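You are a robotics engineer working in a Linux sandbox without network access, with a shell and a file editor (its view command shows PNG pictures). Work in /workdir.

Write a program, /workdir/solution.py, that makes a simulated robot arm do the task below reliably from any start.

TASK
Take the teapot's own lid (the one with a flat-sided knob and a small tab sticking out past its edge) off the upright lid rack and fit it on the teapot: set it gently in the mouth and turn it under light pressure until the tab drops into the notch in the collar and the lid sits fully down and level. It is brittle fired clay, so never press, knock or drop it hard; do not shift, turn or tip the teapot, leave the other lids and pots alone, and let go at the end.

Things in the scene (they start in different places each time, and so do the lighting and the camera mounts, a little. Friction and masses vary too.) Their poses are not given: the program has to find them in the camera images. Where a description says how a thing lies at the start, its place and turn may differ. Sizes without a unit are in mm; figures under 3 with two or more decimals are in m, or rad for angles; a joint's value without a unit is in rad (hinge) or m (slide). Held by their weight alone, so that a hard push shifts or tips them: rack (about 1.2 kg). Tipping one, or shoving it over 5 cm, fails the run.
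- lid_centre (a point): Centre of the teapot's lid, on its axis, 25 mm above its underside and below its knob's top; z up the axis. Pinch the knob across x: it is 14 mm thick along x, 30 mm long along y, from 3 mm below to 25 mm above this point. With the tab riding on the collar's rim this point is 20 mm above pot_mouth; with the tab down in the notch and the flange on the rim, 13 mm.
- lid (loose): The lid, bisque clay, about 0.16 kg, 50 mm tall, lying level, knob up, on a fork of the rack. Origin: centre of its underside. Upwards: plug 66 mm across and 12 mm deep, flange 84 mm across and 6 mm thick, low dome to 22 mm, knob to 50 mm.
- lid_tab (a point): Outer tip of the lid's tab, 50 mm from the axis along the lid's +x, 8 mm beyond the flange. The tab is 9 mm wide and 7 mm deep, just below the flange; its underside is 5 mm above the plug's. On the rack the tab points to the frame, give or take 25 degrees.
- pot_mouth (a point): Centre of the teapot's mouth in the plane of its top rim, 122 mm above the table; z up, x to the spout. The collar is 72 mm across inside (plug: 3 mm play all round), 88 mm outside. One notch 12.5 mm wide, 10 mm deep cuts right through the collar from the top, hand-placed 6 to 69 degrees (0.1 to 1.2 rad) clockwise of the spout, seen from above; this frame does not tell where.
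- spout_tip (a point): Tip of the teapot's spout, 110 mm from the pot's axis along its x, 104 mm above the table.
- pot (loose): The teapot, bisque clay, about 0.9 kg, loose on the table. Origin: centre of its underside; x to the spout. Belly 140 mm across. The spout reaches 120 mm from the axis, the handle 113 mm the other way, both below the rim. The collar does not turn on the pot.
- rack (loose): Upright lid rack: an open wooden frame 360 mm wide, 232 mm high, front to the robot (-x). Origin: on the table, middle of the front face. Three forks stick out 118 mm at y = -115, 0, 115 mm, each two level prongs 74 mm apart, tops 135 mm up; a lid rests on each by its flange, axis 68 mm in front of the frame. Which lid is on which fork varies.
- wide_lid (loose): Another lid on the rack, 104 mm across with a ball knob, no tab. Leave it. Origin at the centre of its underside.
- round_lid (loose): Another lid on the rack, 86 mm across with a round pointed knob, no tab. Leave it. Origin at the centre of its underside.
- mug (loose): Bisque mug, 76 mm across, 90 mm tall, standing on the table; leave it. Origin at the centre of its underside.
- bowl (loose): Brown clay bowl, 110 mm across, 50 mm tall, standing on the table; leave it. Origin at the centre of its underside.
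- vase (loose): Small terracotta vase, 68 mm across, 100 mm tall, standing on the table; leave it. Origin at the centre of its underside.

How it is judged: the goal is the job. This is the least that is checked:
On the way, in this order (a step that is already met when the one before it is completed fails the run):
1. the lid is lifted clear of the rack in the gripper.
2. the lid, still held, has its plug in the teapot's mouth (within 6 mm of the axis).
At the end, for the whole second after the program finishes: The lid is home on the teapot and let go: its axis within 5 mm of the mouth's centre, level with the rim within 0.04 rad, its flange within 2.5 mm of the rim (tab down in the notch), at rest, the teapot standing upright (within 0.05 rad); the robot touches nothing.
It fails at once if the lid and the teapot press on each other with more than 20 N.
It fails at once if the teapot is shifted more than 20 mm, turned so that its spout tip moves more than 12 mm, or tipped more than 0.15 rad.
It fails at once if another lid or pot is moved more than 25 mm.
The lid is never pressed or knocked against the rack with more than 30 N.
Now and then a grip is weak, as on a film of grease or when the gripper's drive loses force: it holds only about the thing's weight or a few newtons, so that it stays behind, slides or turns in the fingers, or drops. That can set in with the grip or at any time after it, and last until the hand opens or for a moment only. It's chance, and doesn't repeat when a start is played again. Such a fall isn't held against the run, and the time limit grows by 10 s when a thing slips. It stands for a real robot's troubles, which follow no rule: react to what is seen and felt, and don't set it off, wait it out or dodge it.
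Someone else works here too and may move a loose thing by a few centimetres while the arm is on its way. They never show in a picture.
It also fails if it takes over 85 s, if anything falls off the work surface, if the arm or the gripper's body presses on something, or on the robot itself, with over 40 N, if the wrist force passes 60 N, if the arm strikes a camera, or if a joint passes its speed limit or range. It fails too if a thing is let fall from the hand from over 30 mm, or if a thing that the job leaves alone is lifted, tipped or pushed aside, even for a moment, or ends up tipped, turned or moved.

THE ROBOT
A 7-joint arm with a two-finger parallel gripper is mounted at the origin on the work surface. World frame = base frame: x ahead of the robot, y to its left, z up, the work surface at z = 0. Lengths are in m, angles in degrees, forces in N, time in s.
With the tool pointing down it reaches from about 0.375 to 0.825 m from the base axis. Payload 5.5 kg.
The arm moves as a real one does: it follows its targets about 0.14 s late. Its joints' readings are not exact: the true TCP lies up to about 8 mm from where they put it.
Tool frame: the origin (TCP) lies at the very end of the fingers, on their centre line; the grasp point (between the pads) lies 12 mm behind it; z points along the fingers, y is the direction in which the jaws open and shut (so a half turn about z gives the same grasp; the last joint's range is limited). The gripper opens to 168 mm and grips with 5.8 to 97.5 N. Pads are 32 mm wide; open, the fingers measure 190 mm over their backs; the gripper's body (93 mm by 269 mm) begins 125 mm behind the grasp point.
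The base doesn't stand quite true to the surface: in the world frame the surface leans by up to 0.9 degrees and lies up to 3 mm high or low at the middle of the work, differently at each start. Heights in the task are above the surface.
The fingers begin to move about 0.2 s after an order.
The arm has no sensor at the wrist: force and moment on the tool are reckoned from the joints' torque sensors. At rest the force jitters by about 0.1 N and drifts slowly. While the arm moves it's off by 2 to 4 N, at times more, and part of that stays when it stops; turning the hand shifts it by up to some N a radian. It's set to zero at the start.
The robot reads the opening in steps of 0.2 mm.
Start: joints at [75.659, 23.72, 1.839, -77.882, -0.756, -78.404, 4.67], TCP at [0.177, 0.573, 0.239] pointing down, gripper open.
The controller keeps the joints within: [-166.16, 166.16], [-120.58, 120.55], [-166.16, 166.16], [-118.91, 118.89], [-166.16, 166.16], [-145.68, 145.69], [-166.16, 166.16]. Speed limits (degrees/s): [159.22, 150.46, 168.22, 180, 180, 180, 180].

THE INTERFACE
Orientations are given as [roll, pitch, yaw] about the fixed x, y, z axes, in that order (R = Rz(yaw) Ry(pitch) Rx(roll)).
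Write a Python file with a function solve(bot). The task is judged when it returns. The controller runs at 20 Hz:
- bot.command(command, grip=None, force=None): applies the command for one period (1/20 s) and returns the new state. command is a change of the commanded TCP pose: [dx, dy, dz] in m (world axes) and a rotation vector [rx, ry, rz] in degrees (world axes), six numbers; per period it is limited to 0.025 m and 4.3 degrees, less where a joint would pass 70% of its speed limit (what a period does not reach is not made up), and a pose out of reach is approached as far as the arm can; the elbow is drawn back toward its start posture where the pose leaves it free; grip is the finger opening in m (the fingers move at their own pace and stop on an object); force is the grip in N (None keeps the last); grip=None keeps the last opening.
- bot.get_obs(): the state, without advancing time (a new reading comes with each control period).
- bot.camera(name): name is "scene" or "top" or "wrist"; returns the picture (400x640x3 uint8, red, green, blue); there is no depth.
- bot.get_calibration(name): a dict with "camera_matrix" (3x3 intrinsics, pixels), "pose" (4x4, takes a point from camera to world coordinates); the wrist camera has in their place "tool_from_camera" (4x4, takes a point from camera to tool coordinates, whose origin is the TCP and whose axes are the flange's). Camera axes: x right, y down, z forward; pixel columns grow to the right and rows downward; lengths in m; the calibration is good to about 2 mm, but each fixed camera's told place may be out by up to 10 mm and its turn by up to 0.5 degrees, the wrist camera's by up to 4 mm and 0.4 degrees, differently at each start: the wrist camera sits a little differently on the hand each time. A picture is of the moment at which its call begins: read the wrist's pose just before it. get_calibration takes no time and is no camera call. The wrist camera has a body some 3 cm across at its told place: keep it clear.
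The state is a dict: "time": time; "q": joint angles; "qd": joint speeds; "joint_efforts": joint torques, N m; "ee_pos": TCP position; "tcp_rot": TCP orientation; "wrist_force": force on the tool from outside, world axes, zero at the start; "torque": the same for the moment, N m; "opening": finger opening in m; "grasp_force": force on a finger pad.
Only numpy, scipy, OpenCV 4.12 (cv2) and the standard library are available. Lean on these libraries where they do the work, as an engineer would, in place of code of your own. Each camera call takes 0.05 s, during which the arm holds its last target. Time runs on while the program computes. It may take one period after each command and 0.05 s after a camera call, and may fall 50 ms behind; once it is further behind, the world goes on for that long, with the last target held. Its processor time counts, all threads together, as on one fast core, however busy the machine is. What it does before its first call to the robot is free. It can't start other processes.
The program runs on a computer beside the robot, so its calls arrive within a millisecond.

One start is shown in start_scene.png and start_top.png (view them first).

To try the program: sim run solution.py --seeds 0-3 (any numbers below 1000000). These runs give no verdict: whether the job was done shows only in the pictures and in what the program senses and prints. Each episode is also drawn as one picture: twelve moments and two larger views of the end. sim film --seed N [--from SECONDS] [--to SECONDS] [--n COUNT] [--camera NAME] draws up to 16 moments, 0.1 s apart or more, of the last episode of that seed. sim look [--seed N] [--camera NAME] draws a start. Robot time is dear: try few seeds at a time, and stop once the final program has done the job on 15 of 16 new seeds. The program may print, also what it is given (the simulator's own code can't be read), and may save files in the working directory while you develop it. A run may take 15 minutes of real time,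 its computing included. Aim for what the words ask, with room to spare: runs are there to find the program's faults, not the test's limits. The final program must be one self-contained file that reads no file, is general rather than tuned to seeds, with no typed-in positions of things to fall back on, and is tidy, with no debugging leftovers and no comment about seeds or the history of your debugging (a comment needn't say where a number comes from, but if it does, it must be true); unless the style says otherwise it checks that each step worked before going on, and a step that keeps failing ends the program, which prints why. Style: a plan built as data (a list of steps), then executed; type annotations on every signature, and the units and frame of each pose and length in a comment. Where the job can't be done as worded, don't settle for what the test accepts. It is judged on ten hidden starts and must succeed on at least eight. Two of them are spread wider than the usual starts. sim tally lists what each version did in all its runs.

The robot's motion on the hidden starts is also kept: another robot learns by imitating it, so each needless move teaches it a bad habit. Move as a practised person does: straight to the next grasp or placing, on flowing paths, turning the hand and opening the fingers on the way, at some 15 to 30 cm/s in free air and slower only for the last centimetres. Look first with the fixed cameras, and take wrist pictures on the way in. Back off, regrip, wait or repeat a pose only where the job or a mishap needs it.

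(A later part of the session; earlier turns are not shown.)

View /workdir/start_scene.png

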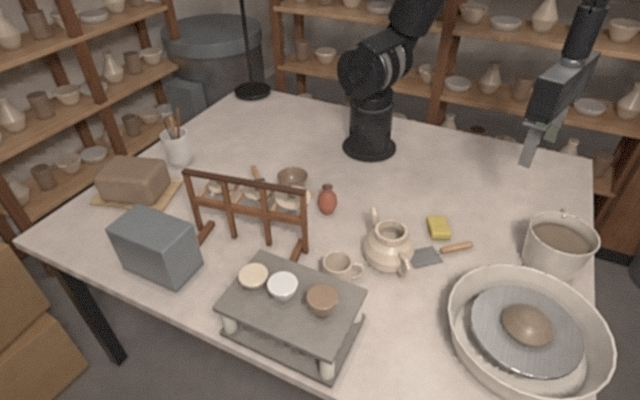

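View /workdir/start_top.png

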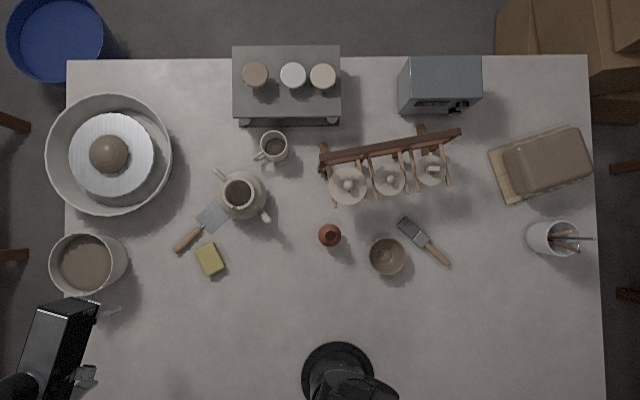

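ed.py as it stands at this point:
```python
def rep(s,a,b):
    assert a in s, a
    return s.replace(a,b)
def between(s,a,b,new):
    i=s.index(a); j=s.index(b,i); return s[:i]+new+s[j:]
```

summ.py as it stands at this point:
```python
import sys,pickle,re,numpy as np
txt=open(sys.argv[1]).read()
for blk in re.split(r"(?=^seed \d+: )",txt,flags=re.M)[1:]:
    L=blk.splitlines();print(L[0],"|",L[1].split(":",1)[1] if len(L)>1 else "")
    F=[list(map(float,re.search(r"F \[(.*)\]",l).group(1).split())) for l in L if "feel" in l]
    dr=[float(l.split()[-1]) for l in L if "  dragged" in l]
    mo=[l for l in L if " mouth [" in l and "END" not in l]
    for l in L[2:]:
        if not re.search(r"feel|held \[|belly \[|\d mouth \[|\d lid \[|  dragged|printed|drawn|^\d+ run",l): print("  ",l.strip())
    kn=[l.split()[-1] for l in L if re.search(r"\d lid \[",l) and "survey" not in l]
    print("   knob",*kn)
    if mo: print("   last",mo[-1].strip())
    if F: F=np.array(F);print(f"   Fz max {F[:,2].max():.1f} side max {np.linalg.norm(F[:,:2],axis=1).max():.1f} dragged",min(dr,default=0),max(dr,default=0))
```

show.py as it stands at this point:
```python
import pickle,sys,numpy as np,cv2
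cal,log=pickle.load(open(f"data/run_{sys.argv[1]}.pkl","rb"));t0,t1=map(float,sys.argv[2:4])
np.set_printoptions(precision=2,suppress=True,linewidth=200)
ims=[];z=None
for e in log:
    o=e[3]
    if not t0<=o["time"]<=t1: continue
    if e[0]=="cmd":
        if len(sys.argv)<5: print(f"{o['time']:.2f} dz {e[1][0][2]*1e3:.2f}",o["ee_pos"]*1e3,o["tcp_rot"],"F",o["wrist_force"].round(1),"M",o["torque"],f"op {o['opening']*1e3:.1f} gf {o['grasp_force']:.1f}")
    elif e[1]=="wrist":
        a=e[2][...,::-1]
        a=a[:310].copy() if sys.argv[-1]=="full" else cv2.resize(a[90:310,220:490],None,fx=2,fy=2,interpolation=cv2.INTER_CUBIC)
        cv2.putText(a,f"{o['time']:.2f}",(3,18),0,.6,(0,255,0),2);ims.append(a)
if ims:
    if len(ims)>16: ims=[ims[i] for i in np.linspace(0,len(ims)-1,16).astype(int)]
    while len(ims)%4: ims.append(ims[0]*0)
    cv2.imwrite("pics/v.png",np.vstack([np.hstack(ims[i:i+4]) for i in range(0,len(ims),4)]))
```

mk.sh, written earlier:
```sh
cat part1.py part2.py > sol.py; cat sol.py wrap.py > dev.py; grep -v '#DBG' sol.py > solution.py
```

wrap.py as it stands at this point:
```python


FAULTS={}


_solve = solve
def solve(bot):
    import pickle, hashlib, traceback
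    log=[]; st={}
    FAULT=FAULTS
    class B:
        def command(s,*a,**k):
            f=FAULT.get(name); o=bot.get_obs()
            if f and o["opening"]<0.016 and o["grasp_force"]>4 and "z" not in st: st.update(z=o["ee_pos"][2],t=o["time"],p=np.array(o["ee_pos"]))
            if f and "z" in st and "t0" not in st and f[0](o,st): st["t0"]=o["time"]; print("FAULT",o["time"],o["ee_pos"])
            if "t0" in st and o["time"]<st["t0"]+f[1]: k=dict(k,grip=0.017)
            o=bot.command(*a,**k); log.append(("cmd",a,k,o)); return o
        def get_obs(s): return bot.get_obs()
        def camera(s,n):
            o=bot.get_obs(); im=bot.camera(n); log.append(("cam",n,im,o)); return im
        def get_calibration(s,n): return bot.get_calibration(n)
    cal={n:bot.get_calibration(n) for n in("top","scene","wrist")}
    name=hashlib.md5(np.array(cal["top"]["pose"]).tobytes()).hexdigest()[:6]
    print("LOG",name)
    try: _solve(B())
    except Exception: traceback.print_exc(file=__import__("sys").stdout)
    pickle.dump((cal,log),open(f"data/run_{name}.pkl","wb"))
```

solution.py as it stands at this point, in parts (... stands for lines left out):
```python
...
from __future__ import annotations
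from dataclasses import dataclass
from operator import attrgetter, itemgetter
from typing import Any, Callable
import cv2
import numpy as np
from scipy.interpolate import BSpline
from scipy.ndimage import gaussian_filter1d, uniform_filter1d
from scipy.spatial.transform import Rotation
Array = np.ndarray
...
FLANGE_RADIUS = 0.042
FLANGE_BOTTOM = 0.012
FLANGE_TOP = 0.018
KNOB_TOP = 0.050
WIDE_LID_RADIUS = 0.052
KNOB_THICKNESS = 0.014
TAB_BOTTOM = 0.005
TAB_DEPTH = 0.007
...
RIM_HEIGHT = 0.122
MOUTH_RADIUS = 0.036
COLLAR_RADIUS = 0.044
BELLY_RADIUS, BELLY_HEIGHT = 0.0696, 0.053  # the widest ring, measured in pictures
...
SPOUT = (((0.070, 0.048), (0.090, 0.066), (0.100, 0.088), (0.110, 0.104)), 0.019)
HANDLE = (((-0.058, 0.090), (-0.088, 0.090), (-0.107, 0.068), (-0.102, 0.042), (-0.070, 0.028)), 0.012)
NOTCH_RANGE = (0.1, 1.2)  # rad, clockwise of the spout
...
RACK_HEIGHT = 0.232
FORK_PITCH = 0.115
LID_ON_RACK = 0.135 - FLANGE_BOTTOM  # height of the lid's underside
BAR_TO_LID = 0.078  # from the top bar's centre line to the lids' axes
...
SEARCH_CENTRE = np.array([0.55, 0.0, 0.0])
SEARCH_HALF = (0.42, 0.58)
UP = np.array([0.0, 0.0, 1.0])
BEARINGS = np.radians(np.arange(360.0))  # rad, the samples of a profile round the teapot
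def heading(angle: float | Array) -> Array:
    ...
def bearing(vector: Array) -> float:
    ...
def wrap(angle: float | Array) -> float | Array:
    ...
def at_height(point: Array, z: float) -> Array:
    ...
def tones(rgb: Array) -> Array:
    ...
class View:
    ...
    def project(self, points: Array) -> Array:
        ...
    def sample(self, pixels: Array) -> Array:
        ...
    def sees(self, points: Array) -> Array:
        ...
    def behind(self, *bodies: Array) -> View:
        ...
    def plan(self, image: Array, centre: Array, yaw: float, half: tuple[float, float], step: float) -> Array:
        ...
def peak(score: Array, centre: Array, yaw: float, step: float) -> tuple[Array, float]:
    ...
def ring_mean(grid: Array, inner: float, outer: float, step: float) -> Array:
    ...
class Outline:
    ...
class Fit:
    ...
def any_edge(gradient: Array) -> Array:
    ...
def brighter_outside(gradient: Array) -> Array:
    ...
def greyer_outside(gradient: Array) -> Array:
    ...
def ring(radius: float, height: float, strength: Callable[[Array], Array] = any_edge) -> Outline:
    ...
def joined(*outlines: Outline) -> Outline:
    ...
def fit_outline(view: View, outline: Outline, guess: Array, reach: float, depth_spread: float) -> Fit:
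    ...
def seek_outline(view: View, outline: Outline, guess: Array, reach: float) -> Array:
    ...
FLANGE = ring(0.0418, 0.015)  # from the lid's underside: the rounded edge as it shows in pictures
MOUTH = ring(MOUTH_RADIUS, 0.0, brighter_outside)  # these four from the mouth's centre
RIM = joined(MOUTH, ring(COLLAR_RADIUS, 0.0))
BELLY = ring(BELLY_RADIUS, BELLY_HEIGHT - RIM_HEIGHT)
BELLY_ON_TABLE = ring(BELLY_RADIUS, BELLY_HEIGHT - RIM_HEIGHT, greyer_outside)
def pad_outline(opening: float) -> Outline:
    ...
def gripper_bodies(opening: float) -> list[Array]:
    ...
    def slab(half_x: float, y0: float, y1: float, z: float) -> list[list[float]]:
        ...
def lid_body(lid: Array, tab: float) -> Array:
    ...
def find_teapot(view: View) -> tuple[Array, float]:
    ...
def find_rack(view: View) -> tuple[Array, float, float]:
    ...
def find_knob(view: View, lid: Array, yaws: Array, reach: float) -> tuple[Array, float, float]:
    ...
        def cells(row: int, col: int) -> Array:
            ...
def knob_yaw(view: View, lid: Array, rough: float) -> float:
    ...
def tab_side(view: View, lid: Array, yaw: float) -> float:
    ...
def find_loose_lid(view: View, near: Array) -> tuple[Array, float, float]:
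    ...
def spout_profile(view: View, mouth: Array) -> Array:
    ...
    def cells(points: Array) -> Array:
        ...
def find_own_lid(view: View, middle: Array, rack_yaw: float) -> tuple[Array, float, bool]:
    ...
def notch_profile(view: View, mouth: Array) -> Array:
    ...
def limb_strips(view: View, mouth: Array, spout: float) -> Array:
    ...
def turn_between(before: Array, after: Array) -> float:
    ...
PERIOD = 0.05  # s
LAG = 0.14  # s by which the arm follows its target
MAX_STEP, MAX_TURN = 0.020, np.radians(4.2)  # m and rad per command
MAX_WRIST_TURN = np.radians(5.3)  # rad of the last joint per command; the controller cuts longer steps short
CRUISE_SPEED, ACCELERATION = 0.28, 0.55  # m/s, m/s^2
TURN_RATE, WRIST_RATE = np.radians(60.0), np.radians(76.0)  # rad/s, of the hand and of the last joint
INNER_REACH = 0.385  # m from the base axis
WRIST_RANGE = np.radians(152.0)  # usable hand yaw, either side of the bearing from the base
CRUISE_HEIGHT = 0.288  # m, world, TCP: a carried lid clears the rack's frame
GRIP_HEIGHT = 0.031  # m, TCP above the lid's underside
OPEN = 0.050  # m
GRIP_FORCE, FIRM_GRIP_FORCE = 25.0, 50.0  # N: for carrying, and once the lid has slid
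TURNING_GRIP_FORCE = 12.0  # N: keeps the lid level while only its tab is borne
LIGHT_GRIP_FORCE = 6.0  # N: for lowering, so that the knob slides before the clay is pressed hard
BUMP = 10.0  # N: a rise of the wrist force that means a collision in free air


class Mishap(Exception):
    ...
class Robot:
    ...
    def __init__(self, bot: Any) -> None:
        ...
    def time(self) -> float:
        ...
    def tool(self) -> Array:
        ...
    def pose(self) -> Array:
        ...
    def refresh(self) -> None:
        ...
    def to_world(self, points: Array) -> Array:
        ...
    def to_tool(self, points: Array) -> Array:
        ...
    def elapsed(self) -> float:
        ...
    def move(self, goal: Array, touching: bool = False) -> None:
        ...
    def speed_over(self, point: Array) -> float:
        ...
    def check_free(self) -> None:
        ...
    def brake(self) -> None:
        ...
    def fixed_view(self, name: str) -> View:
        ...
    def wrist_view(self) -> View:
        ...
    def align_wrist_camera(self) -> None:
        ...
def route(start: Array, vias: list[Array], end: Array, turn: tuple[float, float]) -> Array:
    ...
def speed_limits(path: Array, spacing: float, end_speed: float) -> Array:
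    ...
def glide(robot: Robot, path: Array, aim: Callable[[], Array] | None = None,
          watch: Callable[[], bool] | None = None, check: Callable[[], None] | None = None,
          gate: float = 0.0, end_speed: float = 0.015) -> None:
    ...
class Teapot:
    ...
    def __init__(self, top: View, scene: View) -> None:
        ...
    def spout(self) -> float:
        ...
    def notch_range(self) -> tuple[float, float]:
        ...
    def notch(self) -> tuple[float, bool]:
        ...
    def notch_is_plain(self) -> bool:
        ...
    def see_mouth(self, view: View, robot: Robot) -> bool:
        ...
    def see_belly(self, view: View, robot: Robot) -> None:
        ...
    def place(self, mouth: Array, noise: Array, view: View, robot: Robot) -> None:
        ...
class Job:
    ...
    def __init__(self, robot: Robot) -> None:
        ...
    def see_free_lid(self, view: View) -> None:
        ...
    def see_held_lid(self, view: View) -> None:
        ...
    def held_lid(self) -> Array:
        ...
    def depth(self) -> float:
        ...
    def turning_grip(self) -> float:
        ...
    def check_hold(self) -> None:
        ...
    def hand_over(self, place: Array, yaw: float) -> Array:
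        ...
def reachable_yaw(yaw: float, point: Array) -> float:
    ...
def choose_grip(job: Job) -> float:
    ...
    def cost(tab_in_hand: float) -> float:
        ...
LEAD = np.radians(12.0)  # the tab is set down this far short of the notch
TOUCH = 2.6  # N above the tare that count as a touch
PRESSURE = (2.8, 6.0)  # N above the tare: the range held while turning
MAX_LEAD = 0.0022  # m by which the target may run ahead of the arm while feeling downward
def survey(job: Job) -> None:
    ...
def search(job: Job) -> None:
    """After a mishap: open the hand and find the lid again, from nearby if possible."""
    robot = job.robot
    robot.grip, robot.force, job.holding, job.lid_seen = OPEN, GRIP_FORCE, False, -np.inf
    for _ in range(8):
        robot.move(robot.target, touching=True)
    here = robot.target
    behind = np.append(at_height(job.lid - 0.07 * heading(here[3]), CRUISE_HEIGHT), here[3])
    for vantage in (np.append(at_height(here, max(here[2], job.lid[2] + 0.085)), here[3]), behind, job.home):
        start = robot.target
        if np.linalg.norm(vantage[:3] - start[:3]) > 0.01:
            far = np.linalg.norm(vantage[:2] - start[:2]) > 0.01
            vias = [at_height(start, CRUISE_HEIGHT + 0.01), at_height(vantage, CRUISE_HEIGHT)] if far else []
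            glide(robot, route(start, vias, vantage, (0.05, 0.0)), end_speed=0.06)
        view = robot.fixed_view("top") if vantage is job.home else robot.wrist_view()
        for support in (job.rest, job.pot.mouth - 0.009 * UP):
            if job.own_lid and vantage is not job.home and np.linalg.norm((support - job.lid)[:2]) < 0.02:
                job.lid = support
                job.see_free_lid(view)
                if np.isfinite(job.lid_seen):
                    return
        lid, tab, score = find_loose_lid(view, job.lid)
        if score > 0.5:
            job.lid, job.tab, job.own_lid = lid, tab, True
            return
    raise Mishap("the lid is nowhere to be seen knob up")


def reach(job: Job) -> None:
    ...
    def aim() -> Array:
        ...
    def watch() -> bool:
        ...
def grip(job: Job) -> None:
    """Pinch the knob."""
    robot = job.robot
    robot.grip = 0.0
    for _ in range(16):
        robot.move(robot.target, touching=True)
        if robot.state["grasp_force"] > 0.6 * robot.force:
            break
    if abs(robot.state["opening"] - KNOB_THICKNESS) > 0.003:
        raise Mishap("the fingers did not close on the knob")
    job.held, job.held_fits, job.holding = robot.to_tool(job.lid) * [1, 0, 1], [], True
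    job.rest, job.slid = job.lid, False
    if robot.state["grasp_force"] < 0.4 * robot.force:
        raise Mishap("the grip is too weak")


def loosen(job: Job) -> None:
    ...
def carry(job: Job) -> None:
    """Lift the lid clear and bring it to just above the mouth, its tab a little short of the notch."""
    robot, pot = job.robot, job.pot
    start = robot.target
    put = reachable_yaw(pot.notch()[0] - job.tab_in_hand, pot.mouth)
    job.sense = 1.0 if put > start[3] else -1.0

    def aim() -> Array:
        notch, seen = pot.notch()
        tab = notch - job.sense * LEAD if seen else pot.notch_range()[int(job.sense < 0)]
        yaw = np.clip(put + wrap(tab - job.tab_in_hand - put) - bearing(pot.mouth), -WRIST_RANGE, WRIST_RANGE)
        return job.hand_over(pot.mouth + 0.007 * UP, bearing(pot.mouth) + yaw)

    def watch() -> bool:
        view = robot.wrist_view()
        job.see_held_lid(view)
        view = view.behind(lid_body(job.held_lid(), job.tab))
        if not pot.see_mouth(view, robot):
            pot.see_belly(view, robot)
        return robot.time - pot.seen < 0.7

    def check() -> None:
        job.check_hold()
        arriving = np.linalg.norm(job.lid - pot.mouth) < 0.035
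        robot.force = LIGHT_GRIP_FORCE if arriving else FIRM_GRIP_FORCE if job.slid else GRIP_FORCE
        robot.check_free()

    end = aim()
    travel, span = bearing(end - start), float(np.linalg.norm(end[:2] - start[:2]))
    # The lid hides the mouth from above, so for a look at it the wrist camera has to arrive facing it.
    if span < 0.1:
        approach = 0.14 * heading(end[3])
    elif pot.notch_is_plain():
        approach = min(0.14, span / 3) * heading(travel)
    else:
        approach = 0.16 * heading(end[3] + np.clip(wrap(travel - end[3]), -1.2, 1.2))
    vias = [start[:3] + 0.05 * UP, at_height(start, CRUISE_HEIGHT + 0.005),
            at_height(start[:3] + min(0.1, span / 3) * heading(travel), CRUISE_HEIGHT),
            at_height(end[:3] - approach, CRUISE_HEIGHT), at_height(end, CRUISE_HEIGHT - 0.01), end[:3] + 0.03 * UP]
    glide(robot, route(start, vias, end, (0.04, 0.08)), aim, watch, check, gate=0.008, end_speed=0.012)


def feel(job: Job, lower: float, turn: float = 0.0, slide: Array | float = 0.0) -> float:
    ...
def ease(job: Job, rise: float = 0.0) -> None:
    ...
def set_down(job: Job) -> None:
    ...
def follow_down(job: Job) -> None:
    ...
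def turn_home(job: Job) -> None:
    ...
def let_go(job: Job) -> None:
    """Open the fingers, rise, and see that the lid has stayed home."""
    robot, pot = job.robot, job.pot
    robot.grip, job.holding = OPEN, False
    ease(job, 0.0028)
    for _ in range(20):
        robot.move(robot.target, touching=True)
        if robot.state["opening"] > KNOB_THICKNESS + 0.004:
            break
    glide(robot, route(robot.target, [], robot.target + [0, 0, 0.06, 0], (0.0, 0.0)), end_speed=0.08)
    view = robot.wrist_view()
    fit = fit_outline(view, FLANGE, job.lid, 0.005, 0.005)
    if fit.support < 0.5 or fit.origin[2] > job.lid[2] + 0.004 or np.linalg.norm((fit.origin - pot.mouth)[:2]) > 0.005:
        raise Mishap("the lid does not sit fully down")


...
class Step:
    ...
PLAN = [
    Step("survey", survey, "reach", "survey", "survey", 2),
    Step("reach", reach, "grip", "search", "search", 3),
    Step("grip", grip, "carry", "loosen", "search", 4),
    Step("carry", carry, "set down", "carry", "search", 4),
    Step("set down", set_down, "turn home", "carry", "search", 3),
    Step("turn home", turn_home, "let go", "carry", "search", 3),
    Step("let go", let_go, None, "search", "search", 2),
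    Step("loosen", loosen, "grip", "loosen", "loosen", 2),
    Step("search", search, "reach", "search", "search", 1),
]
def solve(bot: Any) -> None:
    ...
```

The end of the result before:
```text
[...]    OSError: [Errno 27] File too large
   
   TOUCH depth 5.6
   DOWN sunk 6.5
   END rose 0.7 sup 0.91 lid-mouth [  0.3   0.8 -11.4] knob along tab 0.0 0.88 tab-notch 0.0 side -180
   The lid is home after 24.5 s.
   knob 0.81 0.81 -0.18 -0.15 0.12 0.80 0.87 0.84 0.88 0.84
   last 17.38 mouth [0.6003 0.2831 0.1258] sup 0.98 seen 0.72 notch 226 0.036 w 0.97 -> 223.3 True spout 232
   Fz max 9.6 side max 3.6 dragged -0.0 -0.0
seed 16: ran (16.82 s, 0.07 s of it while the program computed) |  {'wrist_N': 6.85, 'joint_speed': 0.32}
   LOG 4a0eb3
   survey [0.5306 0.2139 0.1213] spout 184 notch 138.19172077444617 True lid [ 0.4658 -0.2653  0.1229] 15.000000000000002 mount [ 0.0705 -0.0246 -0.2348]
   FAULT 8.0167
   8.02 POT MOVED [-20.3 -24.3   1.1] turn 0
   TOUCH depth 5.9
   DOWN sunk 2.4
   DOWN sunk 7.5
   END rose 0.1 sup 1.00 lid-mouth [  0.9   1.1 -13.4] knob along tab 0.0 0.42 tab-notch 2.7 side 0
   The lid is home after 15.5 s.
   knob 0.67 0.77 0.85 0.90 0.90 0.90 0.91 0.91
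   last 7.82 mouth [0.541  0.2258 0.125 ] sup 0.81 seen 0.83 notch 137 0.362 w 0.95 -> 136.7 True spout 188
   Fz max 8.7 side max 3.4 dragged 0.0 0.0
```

```bash
cd /workdir && awk '/^seed 4: /,/^seed 16/' out.txt | awk '/TEST weak/,/15.1 s/' | grep -v feel| cut -c1-110;  python3 - <<'E'
import pickle,cv2,numpy as np
cal,log=pickle.load(open("data/run_7ebf70.pkl","rb"))
c=[e for e in log if e[0]=="cam" and e[3]["time"]>7.1]
print([(e[1],round(e[3]["time"],2)) for e in c])
ims=[e[2][...,::-1] for e in c][:9]
while len(ims)%3: ims.append(ims[0]*0)
cv2.imwrite("pics/v.png",np.vstack([np.hstack(ims[i:i+3]) for i in range(0,len(ims),3)]))
E
ls -t pics | head -5
```

View /workdir/pics/v.png

```text
    5.4 s, grip: TEST weak
    6.12 held [-0.9  0.6 33.4] sup 0.90 open 0.0139 F 25.0
    6.33 held [-0.8  0.6 33.9] sup 0.84 open 0.0139 F 25.0
    6.53 held [-0.2 -0.  34.4] sup 0.76 open 0.0139 F 25.0
    6.72 held [-0.2 -0.1 33.9] sup 0.80 open 0.0139 F 25.0
    6.92 held [-0.3 -0.1 34.1] sup 0.78 open 0.0139 F 25.0
    7.12 held [-0.2 -0.2 34. ] sup 0.76 open 0.0139 F 25.0
    7.33 held [-0.3 -0.1 32.9] sup 0.95 open 0.0139 F 25.0
    7.53 held [-0.2 -0.2 31. ] sup 0.97 open 0.0139 F 25.0
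    7.72 held [-0.1 -0.3 30.9] sup 0.90 open 0.0139 F 25.0
    7.92 held [-0.2 -0.1 30.7] sup 0.85 open 0.0139 F 25.0
    7.92 SLID
    8.12 held [-0.1 -0.1 30.1] sup 0.75 open 0.0138 F 50.0
    8.12 mouth [0.6019 0.2833 0.1281] sup 0.93 seen 1.00 notch 224 0.254 w 0.33 -> 222.1 True spout 232
    8.32 held [-0.3 -0.2 30. ] sup 0.88 open 0.0138 F 50.0
    8.32 mouth [0.6017 0.2836 0.1283] sup 0.97 seen 1.00 notch 224 0.261 w 0.46 -> 222.8 True spout 232
    8.53 held [-0.3 -0.  30.2] sup 0.90 open 0.0138 F 50.0
    8.53 mouth [0.6015 0.284  0.1278] sup 0.92 seen 1.00 notch 225 0.245 w 0.64 -> 223.2 True spout 232
    8.72 held [-0.2 -0.  29.9] sup 0.98 open 0.0138 F 50.0
    8.72 mouth [0.6013 0.284  0.1273] sup 0.91 seen 1.00 notch 224 0.139 w 0.81 -> 223.3 True spout 232
    8.93 held [-0.2 -0.  30.1] sup 0.83 open 0.0138 F 50.0
    8.93 mouth [0.601  0.2839 0.1268] sup 0.93 seen 1.00 notch 225 0.113 w 0.92 -> 223.4 True spout 232
    9.12 held [-0.1 -0.2 30. ] sup 0.75 open 0.0138 F 50.0
    9.12    belly [-0.5  0.3  1.1] sup 0.91 seen 0.63 doubt [1.9 1.9 3.4]
    9.32 held [ 0.2 -0.1 30.5] sup 0.84 open 0.0138 F 50.0
    9.32    belly [-0.3 -0.   0.8] sup 0.94 seen 0.57 doubt [1.8 1.8 3. ]
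    9.53 held [-1.7  0.8 34.3] sup 0.68 open 0.0138 F 50.0
    9.53    belly [-0.5 -0.2  0.8] sup 0.91 seen 0.59 doubt [1.6 1.6 2.7]
    9.72 held [-1.5  0.6 31.8] sup 0.88 open 0.0138 F 50.0
    9.72    belly [-0.2 -0.3  0.2] sup 0.96 seen 0.60 doubt [1.5 1.5 2.4]
    9.93 held [-1.4  0.6 32.2] sup 0.79 open 0.0139 F 6.0
    9.93    belly [-0.1 -0.4 -0.2] sup 0.91 seen 0.62 doubt [1.2 1.2 1.9]
    10.12 held [-0.1 -0.  30.6] sup 0.72 open 0.0139 F 6.0
    10.12    belly [ 0.1 -0.3  0.2] sup 0.91 seen 0.63 doubt [1.  1.  1.6]
    10.32 held [-0.1  0.  31.1] sup 0.76 open 0.0139 F 6.0
    10.32    belly [ 0.  -0.2  0.4] sup 0.90 seen 0.64 doubt [0.8 0.8 1.3]
    10.43 held [-0.1 -0.  30.5] sup 0.76 open 0.0139 F 6.0
    10.43    belly [-0.4  0.  -0. ] sup 0.97 seen 0.64 doubt [0.7 0.7 1.1]
    10.72 held [-0.1  0.1 31.1] sup 0.79 open 0.0139 F 6.0
    10.72    belly [-0.2  0.  -0.1] sup 0.86 seen 0.63 doubt [0.6 0.6 1. ]
    11.03 held [-0.1  0.  31. ] sup 0.79 open 0.0139 F 6.0
    11.03    belly [ 0.2 -0.2  0.1] sup 0.86 seen 0.64 doubt [0.6 0.6 0.9]
    TOUCH depth 5.4
    12.2 s, turn home: TEST
    13.22 lid [0.5998 0.2818 0.1183] sup 0.97 seen 0.68 tab -124.6 knob 0.80
    13.32 lid [0.5998 0.2817 0.1188] sup 0.94 seen 0.71 tab -123.6 knob 0.87
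    13.53 lid [0.5998 0.2816 0.1186] sup 0.92 seen 0.71 tab -124.0 knob 0.84
    13.72 lid [0.5997 0.2815 0.1183] sup 0.88 seen 0.67 tab -124.0 knob 0.88
    13.93 lid [0.5999 0.2811 0.1181] sup 0.86 seen 0.49 tab -124.0 knob 0.84
    15.1 s, carry: the hand ran into something
[('wrist', 7.19), ('wrist', 7.39), ('wrist', 7.59), ('wrist', 8.99), ('wrist', 10.74), ('top', 14.14)]
v.png
film_37_18.png
film_37_16.png
film_37_14.png
film_37_4.png
```

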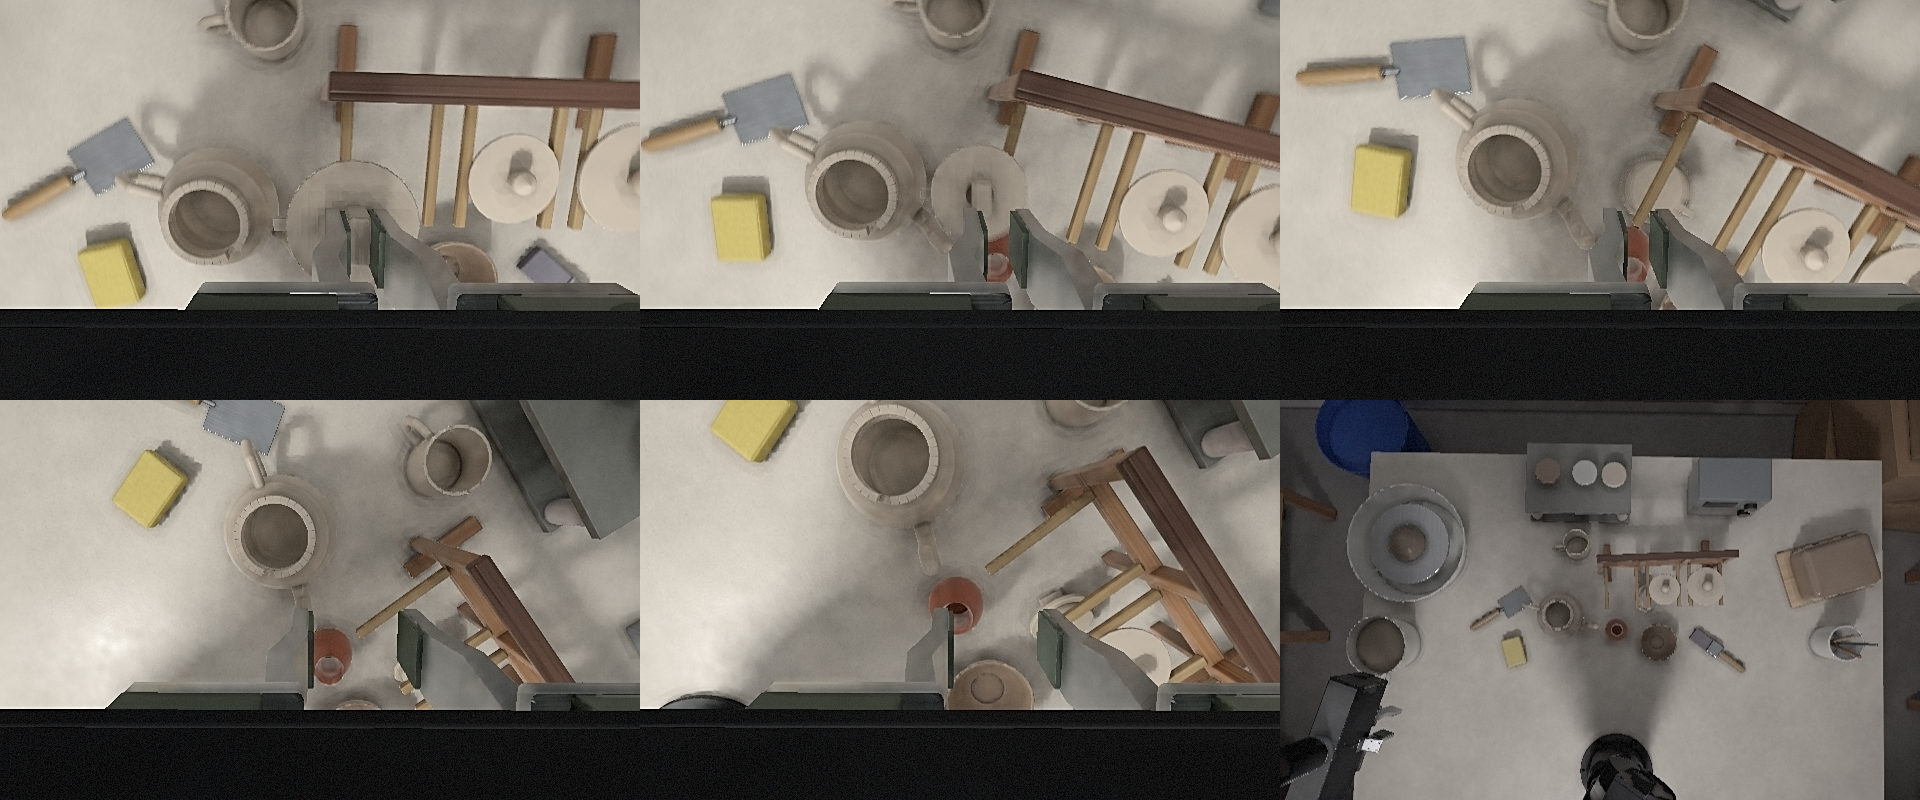

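```bash
cd /workdir && cat > e4.py <<'E'
from ed import *
s=open("part2.py").read()
s=rep(s,'''    robot.grip = 0.0
''','''    on_pot = np.linalg.norm(job.lid - job.pot.mouth) < 0.02
    robot.grip, robot.force = 0.0, TURNING_GRIP_FORCE if on_pot else GRIP_FORCE
''')
s=rep(s,"robot.grip, robot.force, job.holding, job.lid_seen = OPEN, GRIP_FORCE, False, -np.inf","robot.grip, job.holding, job.lid_seen = OPEN, False, -np.inf")
s=rep(s,'''    start = robot.target
    put =''','''    start, robot.forces = robot.target, robot.forces[-1:]
    put =''')
s=rep(s,'''        arriving = np.linalg.norm(job.lid - pot.mouth) < 0.035
        robot.force = LIGHT_GRIP_FORCE if arriving else FIRM_GRIP_FORCE if job.slid else GRIP_FORCE
''','''        at_pot = np.linalg.norm(job.lid - pot.mouth) < 0.028
        insecure = job.slid or robot.state["grasp_force"] < 0.4 * GRIP_FORCE
        robot.force = LIGHT_GRIP_FORCE if at_pot else FIRM_GRIP_FORCE if insecure else GRIP_FORCE
''')
s=rep(s,"for carrying, and once the lid has slid","for carrying, and once the grip has proved weak")
s=rep(s,"            check()\n\n\n\n","            check()\n\n\n")
s=rep(s,'''    robot.grip, job.holding = OPEN, False
    ease(job, 0.0028)
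''','''    print(f"{robot.time:.1f} s: the lid has sunk {1e3 * (job.depth() - job.riding):.1f} mm since it touched the rim.")
    robot.grip, job.holding = OPEN, False
    ease(job, 0.0028)
''')
open("part2.py","w").write(s)
w=open("wrap.py").read()
w=rep(w,"pickle.dump((cal,log),","pickle.dump((cal,[e for e in log if e[0]=='cmd' or e[3]['time']<16]),")
open("wrap.py","w").write(w)
E
python3 e4.py && sh mk.sh && cat > faults.txt <<'E'
FAULTS={"d5c557":(lambda o,s:o["ee_pos"][1]>0.03,0.4),"4a0eb3":(lambda o,s:o["ee_pos"][1]>0.0,0.4)}
E
cat dev.py faults.txt > devf.py; sim run devf.py --seeds 15,16 > out.txt; python3 summ.py out.txt; python3 - <<'E'
import pickle,cv2,numpy as np
ims=[]
for n in("d5c557","4a0eb3"):
    cal,log=pickle.load(open(f"data/run_{n}.pkl","rb"))
    t=[e[3]["time"] for e in log if e[0]=="cmd" and e[3]["opening"]<0.009][0]
    c=[e for e in log if e[0]=="cam" and e[3]["time"]>t]
    i=[e[2][...,::-1] for e in c][:3]
    while len(i)<3:i.append(i[0]*0)
    ims.append(np.hstack(i))
cv2.imwrite("pics/v.png",np.vstack(ims))
E
```

View /workdir/pics/v.png

```text
seed 15: ran (23.98 s, 0.48 s of it while the program computed) |  {'wrist_N': 15.1, 'joint_speed': 0.49}
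   LOG d5c557
   survey [0.5496 0.2933 0.1213] spout 240 notch 204.67510063040575 True lid [ 0.5435 -0.3377  0.1232] -14.0 mount [ 0.0703 -0.0211 -0.2344]
   FAULT 8.1083 [0.55185642 0.0330483  0.29001715]
   9.0 s, carry: the lid slipped out of the fingers
   10.11 search [ 0.5586  0.111  -0.0049] tab -119 score 0.74
   TOUCH depth 5.4
   DOWN sunk 5.3
   21.8 s: the lid has sunk 5.3 mm since it touched the rim.
   END rose 1.5 sup 0.98 lid-mouth [ 0.3  0.9 -9.3] knob along tab -0.0 0.87 tab-notch -1.7 side 0
   The lid is home after 22.6 s.
   knob 0.70 0.53 0.15 0.39 0.40 0.39 0.74 0.75 0.75 0.68 0.68 0.82 0.87 0.88 0.86 0.85 0.78 0.82 0.87 0.88
   last 11.23 mouth [0.5529 0.2941 0.1226] sup 0.87 seen 0.78 notch 208 0.232 w 0.76 -> 205.5 True spout 240
   Fz max 8.7 side max 4.0 dragged -0.0 1.5
seed 16: stopped at 14.90 s: the force at the wrist passed 60 N (14.9 s, 2.08 s of it while the program computed) |  {'wrist_N': 72.77, 'joint_speed': 0.33}
   LOG 4a0eb3
   survey [0.5306 0.2139 0.1213] spout 184 notch 138.19172077444617 True lid [ 0.4658 -0.2653  0.1229] 15.000000000000002 mount [ 0.0705 -0.0246 -0.2348]
   FAULT 7.2583 [0.51513283 0.01626994 0.29094992]
   8.1 s, carry: the lid slipped out of the fingers
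   9.31 search [ 0.6993  0.0545 -0.0247] tab 140 score 0.27
   10.85 search [0.5225 0.0917 0.0054] tab 84 score 0.86
   13.1 s, reach: the hand ran into something
   13.45 search [0.5229 0.0912 0.0053] tab 84 score 0.91
   knob 0.68 0.77 0.85 0.89 0.90 0.90 0.90 0.91 0.86 0.87 0.85 0.83 0.89 0.84 0.92 0.91 0.89
   last 14.68 mouth [0.5417 0.2254 0.126 ] sup 0.96 seen 1.00 notch 314 0.029 w 0.44 -> 136.8 True spout 188
Traceback (most recent call last):
  File "<stdin>", line 5, in <module>
IndexError: list index out of range
```

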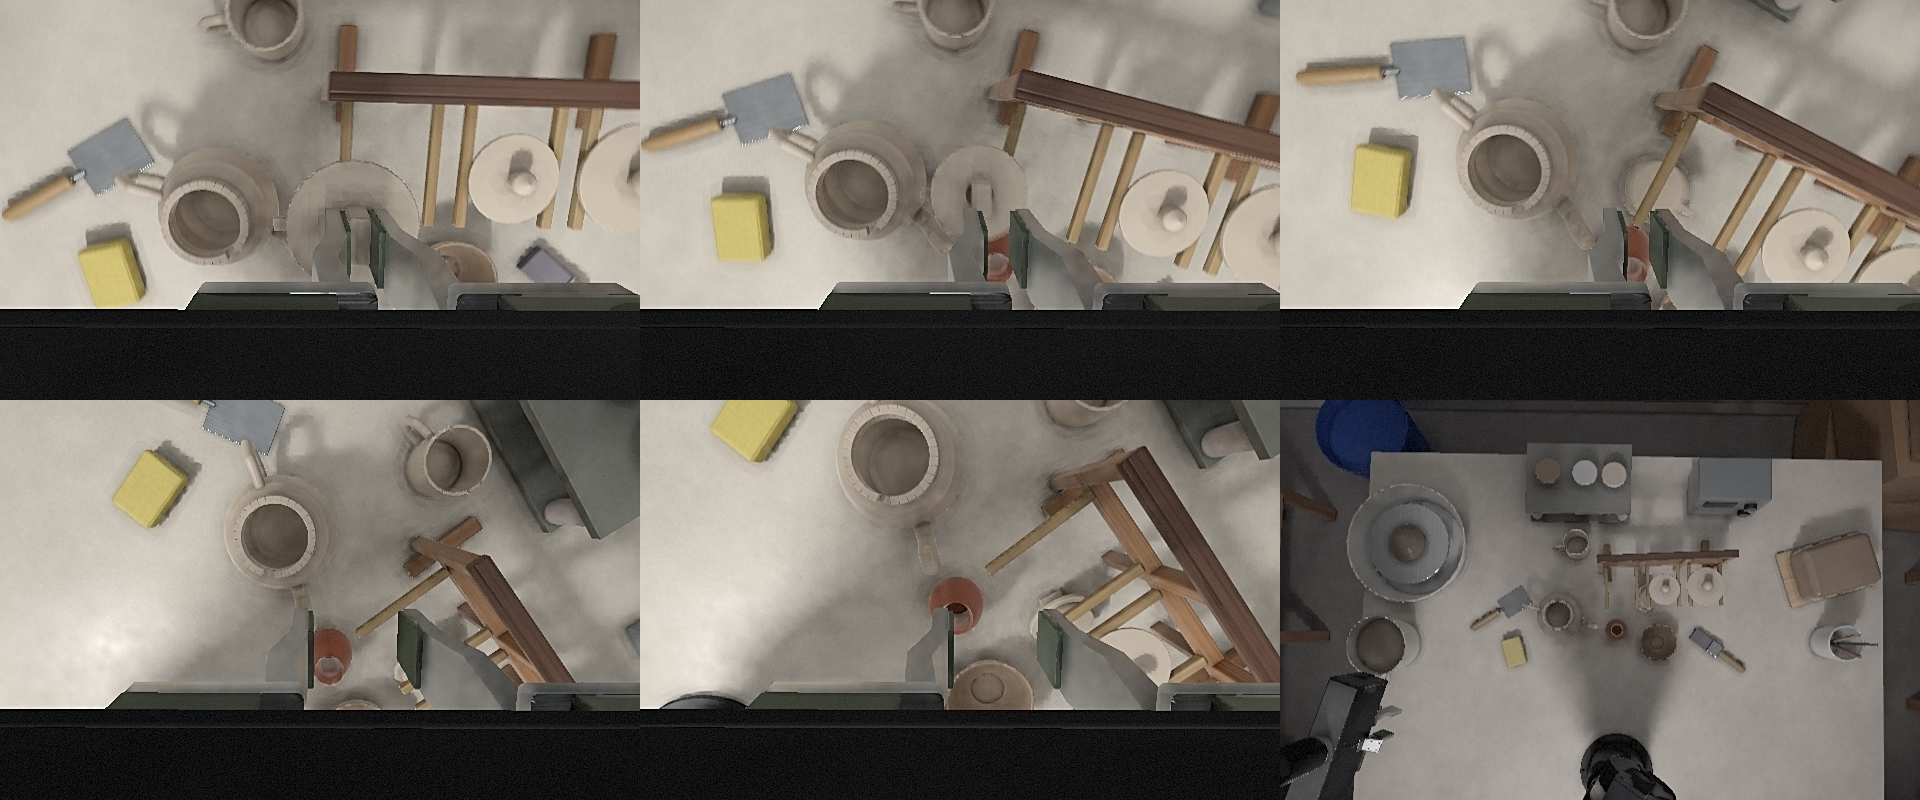

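```bash
cd /workdir && sim film --seed 16 --from 11.5 --to 14.9 --n 8; awk '/^seed 15: /,/^seed 16/' out.txt | awk '/search/,/TOUCH/' | grep -v feel| cut -c1-120; python3 show.py d5c557 12.3 14.5 | cut -c1-130
```

```text
picture: /workdir/pics/part_0_16.png
    10.11 search [ 0.5586  0.111  -0.0049] tab -119 score 0.74
    10.63 mouth [0.5528 0.2955 0.124 ] sup 0.95 seen 0.86 notch 206 0.279 w 0.86 -> 204.8 True spout 240
    10.63 lid [ 0.5587  0.1112 -0.0058] sup 1.00 seen 1.00 tab -119.0 knob 0.74
    10.83 mouth [0.553  0.2954 0.1233] sup 0.96 seen 0.87 notch 205 0.273 w 0.86 -> 205.0 True spout 240
    10.83 lid [ 0.5588  0.1113 -0.0071] sup 1.00 seen 1.00 tab -119.0 knob 0.75
    11.03 mouth [0.5526 0.2944 0.1219] sup 0.96 seen 0.81 notch 206 0.264 w 0.83 -> 205.1 True spout 240
    11.03 lid [ 0.559   0.1102 -0.0069] sup 1.00 seen 1.00 tab -119.0 knob 0.75
    11.23 mouth [0.5529 0.2941 0.1226] sup 0.87 seen 0.78 notch 208 0.232 w 0.76 -> 205.5 True spout 240
    11.23 lid [ 0.5591  0.1092 -0.0057] sup 0.86 seen 1.00 tab -118.0 knob 0.68
    11.43 lid [ 0.5593  0.1092 -0.005 ] sup 0.79 seen 1.00 tab -116.4 knob 0.68
    11.63 lid [ 0.5597  0.1093 -0.0036] sup 0.92 seen 1.00 tab -116.2 knob 0.82
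    11.83 lid [ 0.5603  0.1094 -0.0033] sup 0.99 seen 1.00 tab -115.6 knob 0.87
    12.03 lid [ 0.5606  0.1096 -0.0028] sup 0.98 seen 0.98 tab -116.0 knob 0.88
    12.23 lid [ 0.5607  0.1097 -0.0025] sup 1.00 seen 0.90 tab -116.0 knob 0.86
    12.43 lid [ 0.5603  0.1089 -0.0024] sup 0.99 seen 0.82 tab -115.0 knob 0.85
    12.63 lid [ 0.5604  0.1085 -0.0008] sup 1.00 seen 0.70 tab -117.4 knob 0.78
    12.83 lid [5.604e-01 1.083e-01 2.000e-04] sup 1.00 seen 0.63 tab -117.6 knob 0.82
    13.03 lid [0.5604 0.1081 0.0008] sup 1.00 seen 0.53 tab -118.2 knob 0.87
    13.23 lid [0.5604 0.1079 0.0012] sup 1.00 seen 0.47 tab -117.8 knob 0.88
    13.88 held [ 0.4 -0.4 29.8] sup 0.95 open 0.0141 F 25.0
    14.08 held [ 0.5 -0.3 30. ] sup 1.00 open 0.0139 F 24.9
    14.28 held [ 0.9 -0.5 29.6] sup 0.91 open 0.0139 F 24.9
    14.48 held [ 0.9 -0.4 29.6] sup 0.97 open 0.0139 F 24.9
    14.68 held [ 0.8 -0.4 29.6] sup 0.95 open 0.0139 F 24.9
    14.88 held [ 0.8 -0.4 28.8] sup 0.98 open 0.0139 F 24.9
    15.08 held [ 0.7 -0.5 28.8] sup 0.98 open 0.0139 F 24.9
    15.28 held [ 0.9 -0.2 30.4] sup 0.93 open 0.0139 F 24.9
    15.48 held [ 0.8 -0.3 29.7] sup 0.86 open 0.0139 F 24.9
    15.68 held [ 0.8 -0.3 30.6] sup 0.93 open 0.0139 F 24.9
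    15.68    belly [ 0.6  4.6 -1.1] sup 0.79 seen 0.53 doubt [1.1 1.1 2.1]
    15.88 held [ 0.6 -0.3 30.1] sup 0.93 open 0.0139 F 24.9
    15.88    belly [-0.1  2.6  1.2] sup 0.91 seen 0.52 doubt [1.2 1.2 2.1]
    16.08 held [ 0.8 -0.2 30.4] sup 0.91 open 0.0139 F 24.9
    16.08    belly [ 0.   1.1 -0.8] sup 0.92 seen 0.56 doubt [1.3 1.3 2. ]
    16.28 held [ 0.8 -0.3 30.1] sup 0.84 open 0.0139 F 24.9
    16.28    belly [ 0.2 -0.6  0.4] sup 0.90 seen 0.58 doubt [1.4 1.4 2. ]
    16.48 held [ 0.6 -0.1 30. ] sup 0.86 open 0.0139 F 24.9
    16.48    belly [ 0.2 -0.6  0.8] sup 0.93 seen 0.60 doubt [1.4 1.4 2. ]
    16.68 held [ 0.5  0.1 30.4] sup 0.97 open 0.0139 F 6.0
    16.68    belly [-0.2 -0.4  0.5] sup 0.95 seen 0.61 doubt [1.2 1.2 1.7]
    16.88 held [ 0.5  0.1 30.3] sup 0.98 open 0.0139 F 6.0
    16.88    belly [-0.  -0.5  1.8] sup 0.89 seen 0.62 doubt [0.9 0.9 1.5]
    17.08 held [ 0.5  0.1 30.6] sup 0.98 open 0.0139 F 6.0
    17.08    belly [-0.1 -0.3  1.7] sup 0.89 seen 0.62 doubt [0.8 0.8 1.2]
    17.18 held [ 0.5  0.1 30.8] sup 0.98 open 0.0139 F 6.0
    17.18    belly [ 0.  -0.3  1.1] sup 0.91 seen 0.62 doubt [0.7 0.7 1.1]
    17.48 held [ 0.5  0.1 30.6] sup 0.98 open 0.0139 F 6.0
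    17.48    belly [ 0.1 -0.1  0.1] sup 0.95 seen 0.63 doubt [0.6 0.6 1. ]
    17.78 held [ 0.6  0.1 30.4] sup 0.97 open 0.0139 F 6.0
    TOUCH depth 5.4
12.33 dz -20.00 [560.63 108.89 137.91] [179.96  -0.24 -26.52] F [-2.3 -3.5  0.1] M [ 0.39 -0.31 -0.45] op 50.0 gf 0.0
12.38 dz -12.12 [560.16 108.84 125.46] [179.9   -0.17 -26.28] F [-0.6 -1.9  1.7] M [ 0.19 -0.17 -0.22] op 50.0 gf 0.0
12.43 dz -8.93 [561.19 109.08 113.17] [179.97  -0.26 -26.14] F [ 0.3 -2.6  2.9] M [ 0.4  -0.54 -0.41] op 50.0 gf 0.0
12.53 dz -12.41 [559.97 108.82  90.84] [179.84  -0.11 -26.01] F [-1.5 -2.1 -0.1] M [ 0.24 -0.3  -0.27] op 50.0 gf 0.0
12.58 dz -6.09 [559.87 108.79  82.81] [179.82  -0.09 -25.91] F [-0.3 -2.5  3.3] M [ 0.38 -0.51 -0.38] op 50.0 gf 0.0
12.63 dz -5.10 [560.64 108.9   75.49] [179.88  -0.17 -25.79] F [ 0.2 -3.4  1.3] M [ 0.47 -0.32 -0.51] op 50.0 gf 0.0
12.73 dz -6.48 [560.31 109.    62.99] [179.9   -0.12 -25.63] F [ 0.  -1.1  1.9] M [ 0.17 -0.38 -0.15] op 50.0 gf 0.0
12.78 dz -3.24 [560.39 109.27  58.44] [179.94  -0.1  -25.67] F [ 0.4 -2.2  1.1] M [ 0.32 -0.11 -0.37] op 50.0 gf 0.0
12.83 dz -2.77 [560.96 109.5   54.28] [-180.     -0.14  -25.73] F [ 0.5 -3.6  1.9] M [ 0.47 -0.33 -0.55] op 50.0 gf 0.0
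12.93 dz -3.49 [560.75 109.55  46.97] [180.    -0.08 -26.01] F [-0.3 -1.8  2.8] M [ 0.26 -0.56 -0.26] op 50.0 gf 0.0
12.98 dz -1.77 [560.58 109.61  44.3 ] [179.99  -0.05 -26.18] F [-0.4 -2.3  2. ] M [ 0.28 -0.37 -0.31] op 50.0 gf 0.0
13.03 dz -1.50 [560.73 109.79  41.95] [-179.99   -0.05  -26.37] F [ 0.4 -1.2  2.4] M [ 0.19 -0.38 -0.19] op 50.0 gf 0.0
13.13 dz -1.88 [560.54 109.88  38.08] [-179.99   -0.02  -26.65] F [-0.8 -2.5  2.3] M [ 0.33 -0.45 -0.36] op 50.0 gf 0.0
13.18 dz -0.97 [560.48 109.95  36.73] [-179.99   -0.01  -26.81] F [ 0.8 -3.1  2.6] M [ 0.4  -0.29 -0.47] op 50.0 gf 0.0
13.23 dz -0.82 [560.58 110.08  35.53] [-179.97   -0.01  -26.99] F [ 0.1 -2.9  2. ] M [ 0.38 -0.32 -0.44] op 50.0 gf 0.0
13.33 dz -1.13 [560.48 110.15  33.5 ] [-179.97   -0.    -27.25] F [-0.8 -3.7  1.2] M [ 0.45 -0.28 -0.54] op 50.0 gf 0.0
13.38 dz 0.00 [560.44 110.08  32.75] [-179.97    0.    -27.35] F [-0.8 -2.8  1.2] M [ 0.36 -0.32 -0.41] op 50.0 gf 0.0
13.43 dz 0.00 [560.45 109.89  32.14] [-179.97    0.    -27.43] F [-0.  -1.6  2.5] M [ 0.22 -0.42 -0.23] op 50.0 gf 0.0
13.48 dz 0.00 [560.39 109.62  31.73] [-179.98    0.01  -27.5 ] F [ 0.7 -0.9  1.9] M [ 0.14 -0.24 -0.16] op 50.0 gf 0.0
13.53 dz 0.00 [560.35 109.35  31.52] [-179.98    0.01  -27.56] F [-0.1 -0.4  1.9] M [ 0.07 -0.33 -0.07] op 50.0 gf 0.0
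13.58 dz 0.00 [560.37 109.12  31.46] [-179.98    0.01  -27.61] F [-0.8 -1.1  1.8] M [ 0.11 -0.4  -0.13] op 45.3 gf 0.0
13.63 dz 0.00 [560.38 108.91  31.41] [-179.98    0.01  -27.65] F [-1.1 -1.4  2. ] M [ 0.16 -0.45 -0.18] op 36.4 gf 0.0
13.68 dz 0.00 [560.36 108.7   31.36] [-179.98    0.01  -27.68] F [-1.8 -1.7  1.6] M [ 0.2  -0.53 -0.22] op 26.3 gf 0.0
13.73 dz 0.00 [560.3  108.48  31.32] [-179.99    0.02  -27.72] F [-1.3 -3.5  3.1] M [-0.42 -0.19 -0.29] op 15.6 gf 1.5
13.78 dz 0.00 [560.32 108.41  31.31] [-179.98    0.02  -27.74] F [-1.6 -1.7  8.6] M [ 0.81 -0.17 -0.3 ] op 14.1 gf 25.0
13.83 dz 1.38 [560.32 108.45  31.3 ] [-179.98    0.03  -27.75] F [-2.4 -5.  13.9] M [-0.09  0.16 -0.31] op 14.1 gf 25.0
13.88 dz 2.75 [560.33 108.43  31.28] [-179.97    0.03  -27.78] F [-3.9 -4.7 15.5] M [-0.05  0.47 -0.29] op 14.1 gf 25.0
13.98 dz 10.99 [560.45 108.59  31.47] [-179.95    0.03  -27.8 ] F [-0.2 -1.1  1.3] M [ 0.51 -0.35 -0.27] op 13.9 gf 24.9
14.03 dz 6.86 [558.76 108.35  32.67] [179.92   0.18 -27.8 ] F [ 0.6 -1.3 -3. ] M [ 0.22 -0.23 -0.23] op 13.9 gf 24.9
14.08 dz 8.24 [556.12 107.72  36.59] [179.69   0.41 -27.77] F [-2.3 -2.7 -3.7] M [ 0.25  0.02 -0.37] op 13.9 gf 24.9
14.18 dz 20.00 [557.86 108.14  51.53] [179.82   0.24 -27.7 ] F [ 0.6 -3.8 -0.2] M [ 0.54 -0.46 -0.59] op 13.9 gf 24.9
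14.23 dz 14.33 [558.78 108.41  60.44] [179.89   0.16 -27.72] F [ 0.9 -1.9 -1.7] M [ 0.29 -0.36 -0.3 ] op 13.9 gf 24.9
14.28 dz 13.73 [558.43 108.39  71.58] [179.86   0.22 -27.83] F [ 0.1 -2.4 -2.7] M [ 0.25  0.03 -0.34] op 13.9 gf 24.9
14.38 dz 20.00 [560.83 109.22  97.22] [-179.89   -0.01  -28.28] F [ 1.5 -2.   0.6] M [ 0.3  -0.2  -0.33] op 13.9 gf 24.9
14.43 dz 20.00 [561.17 109.59 108.45] [-179.81   -0.04  -28.85] F [ 1.9 -1.3 -1.4] M [ 0.24 -0.22 -0.26] op 13.9 gf 24.9
14.48 dz 15.89 [559.61 109.62 121.04] [-179.93    0.16  -29.69] F [-0.3 -2.8 -2.7] M [ 0.37  0.05 -0.45] op 13.9 gf 24.9
```

View /workdir/pics/part_0_16.png

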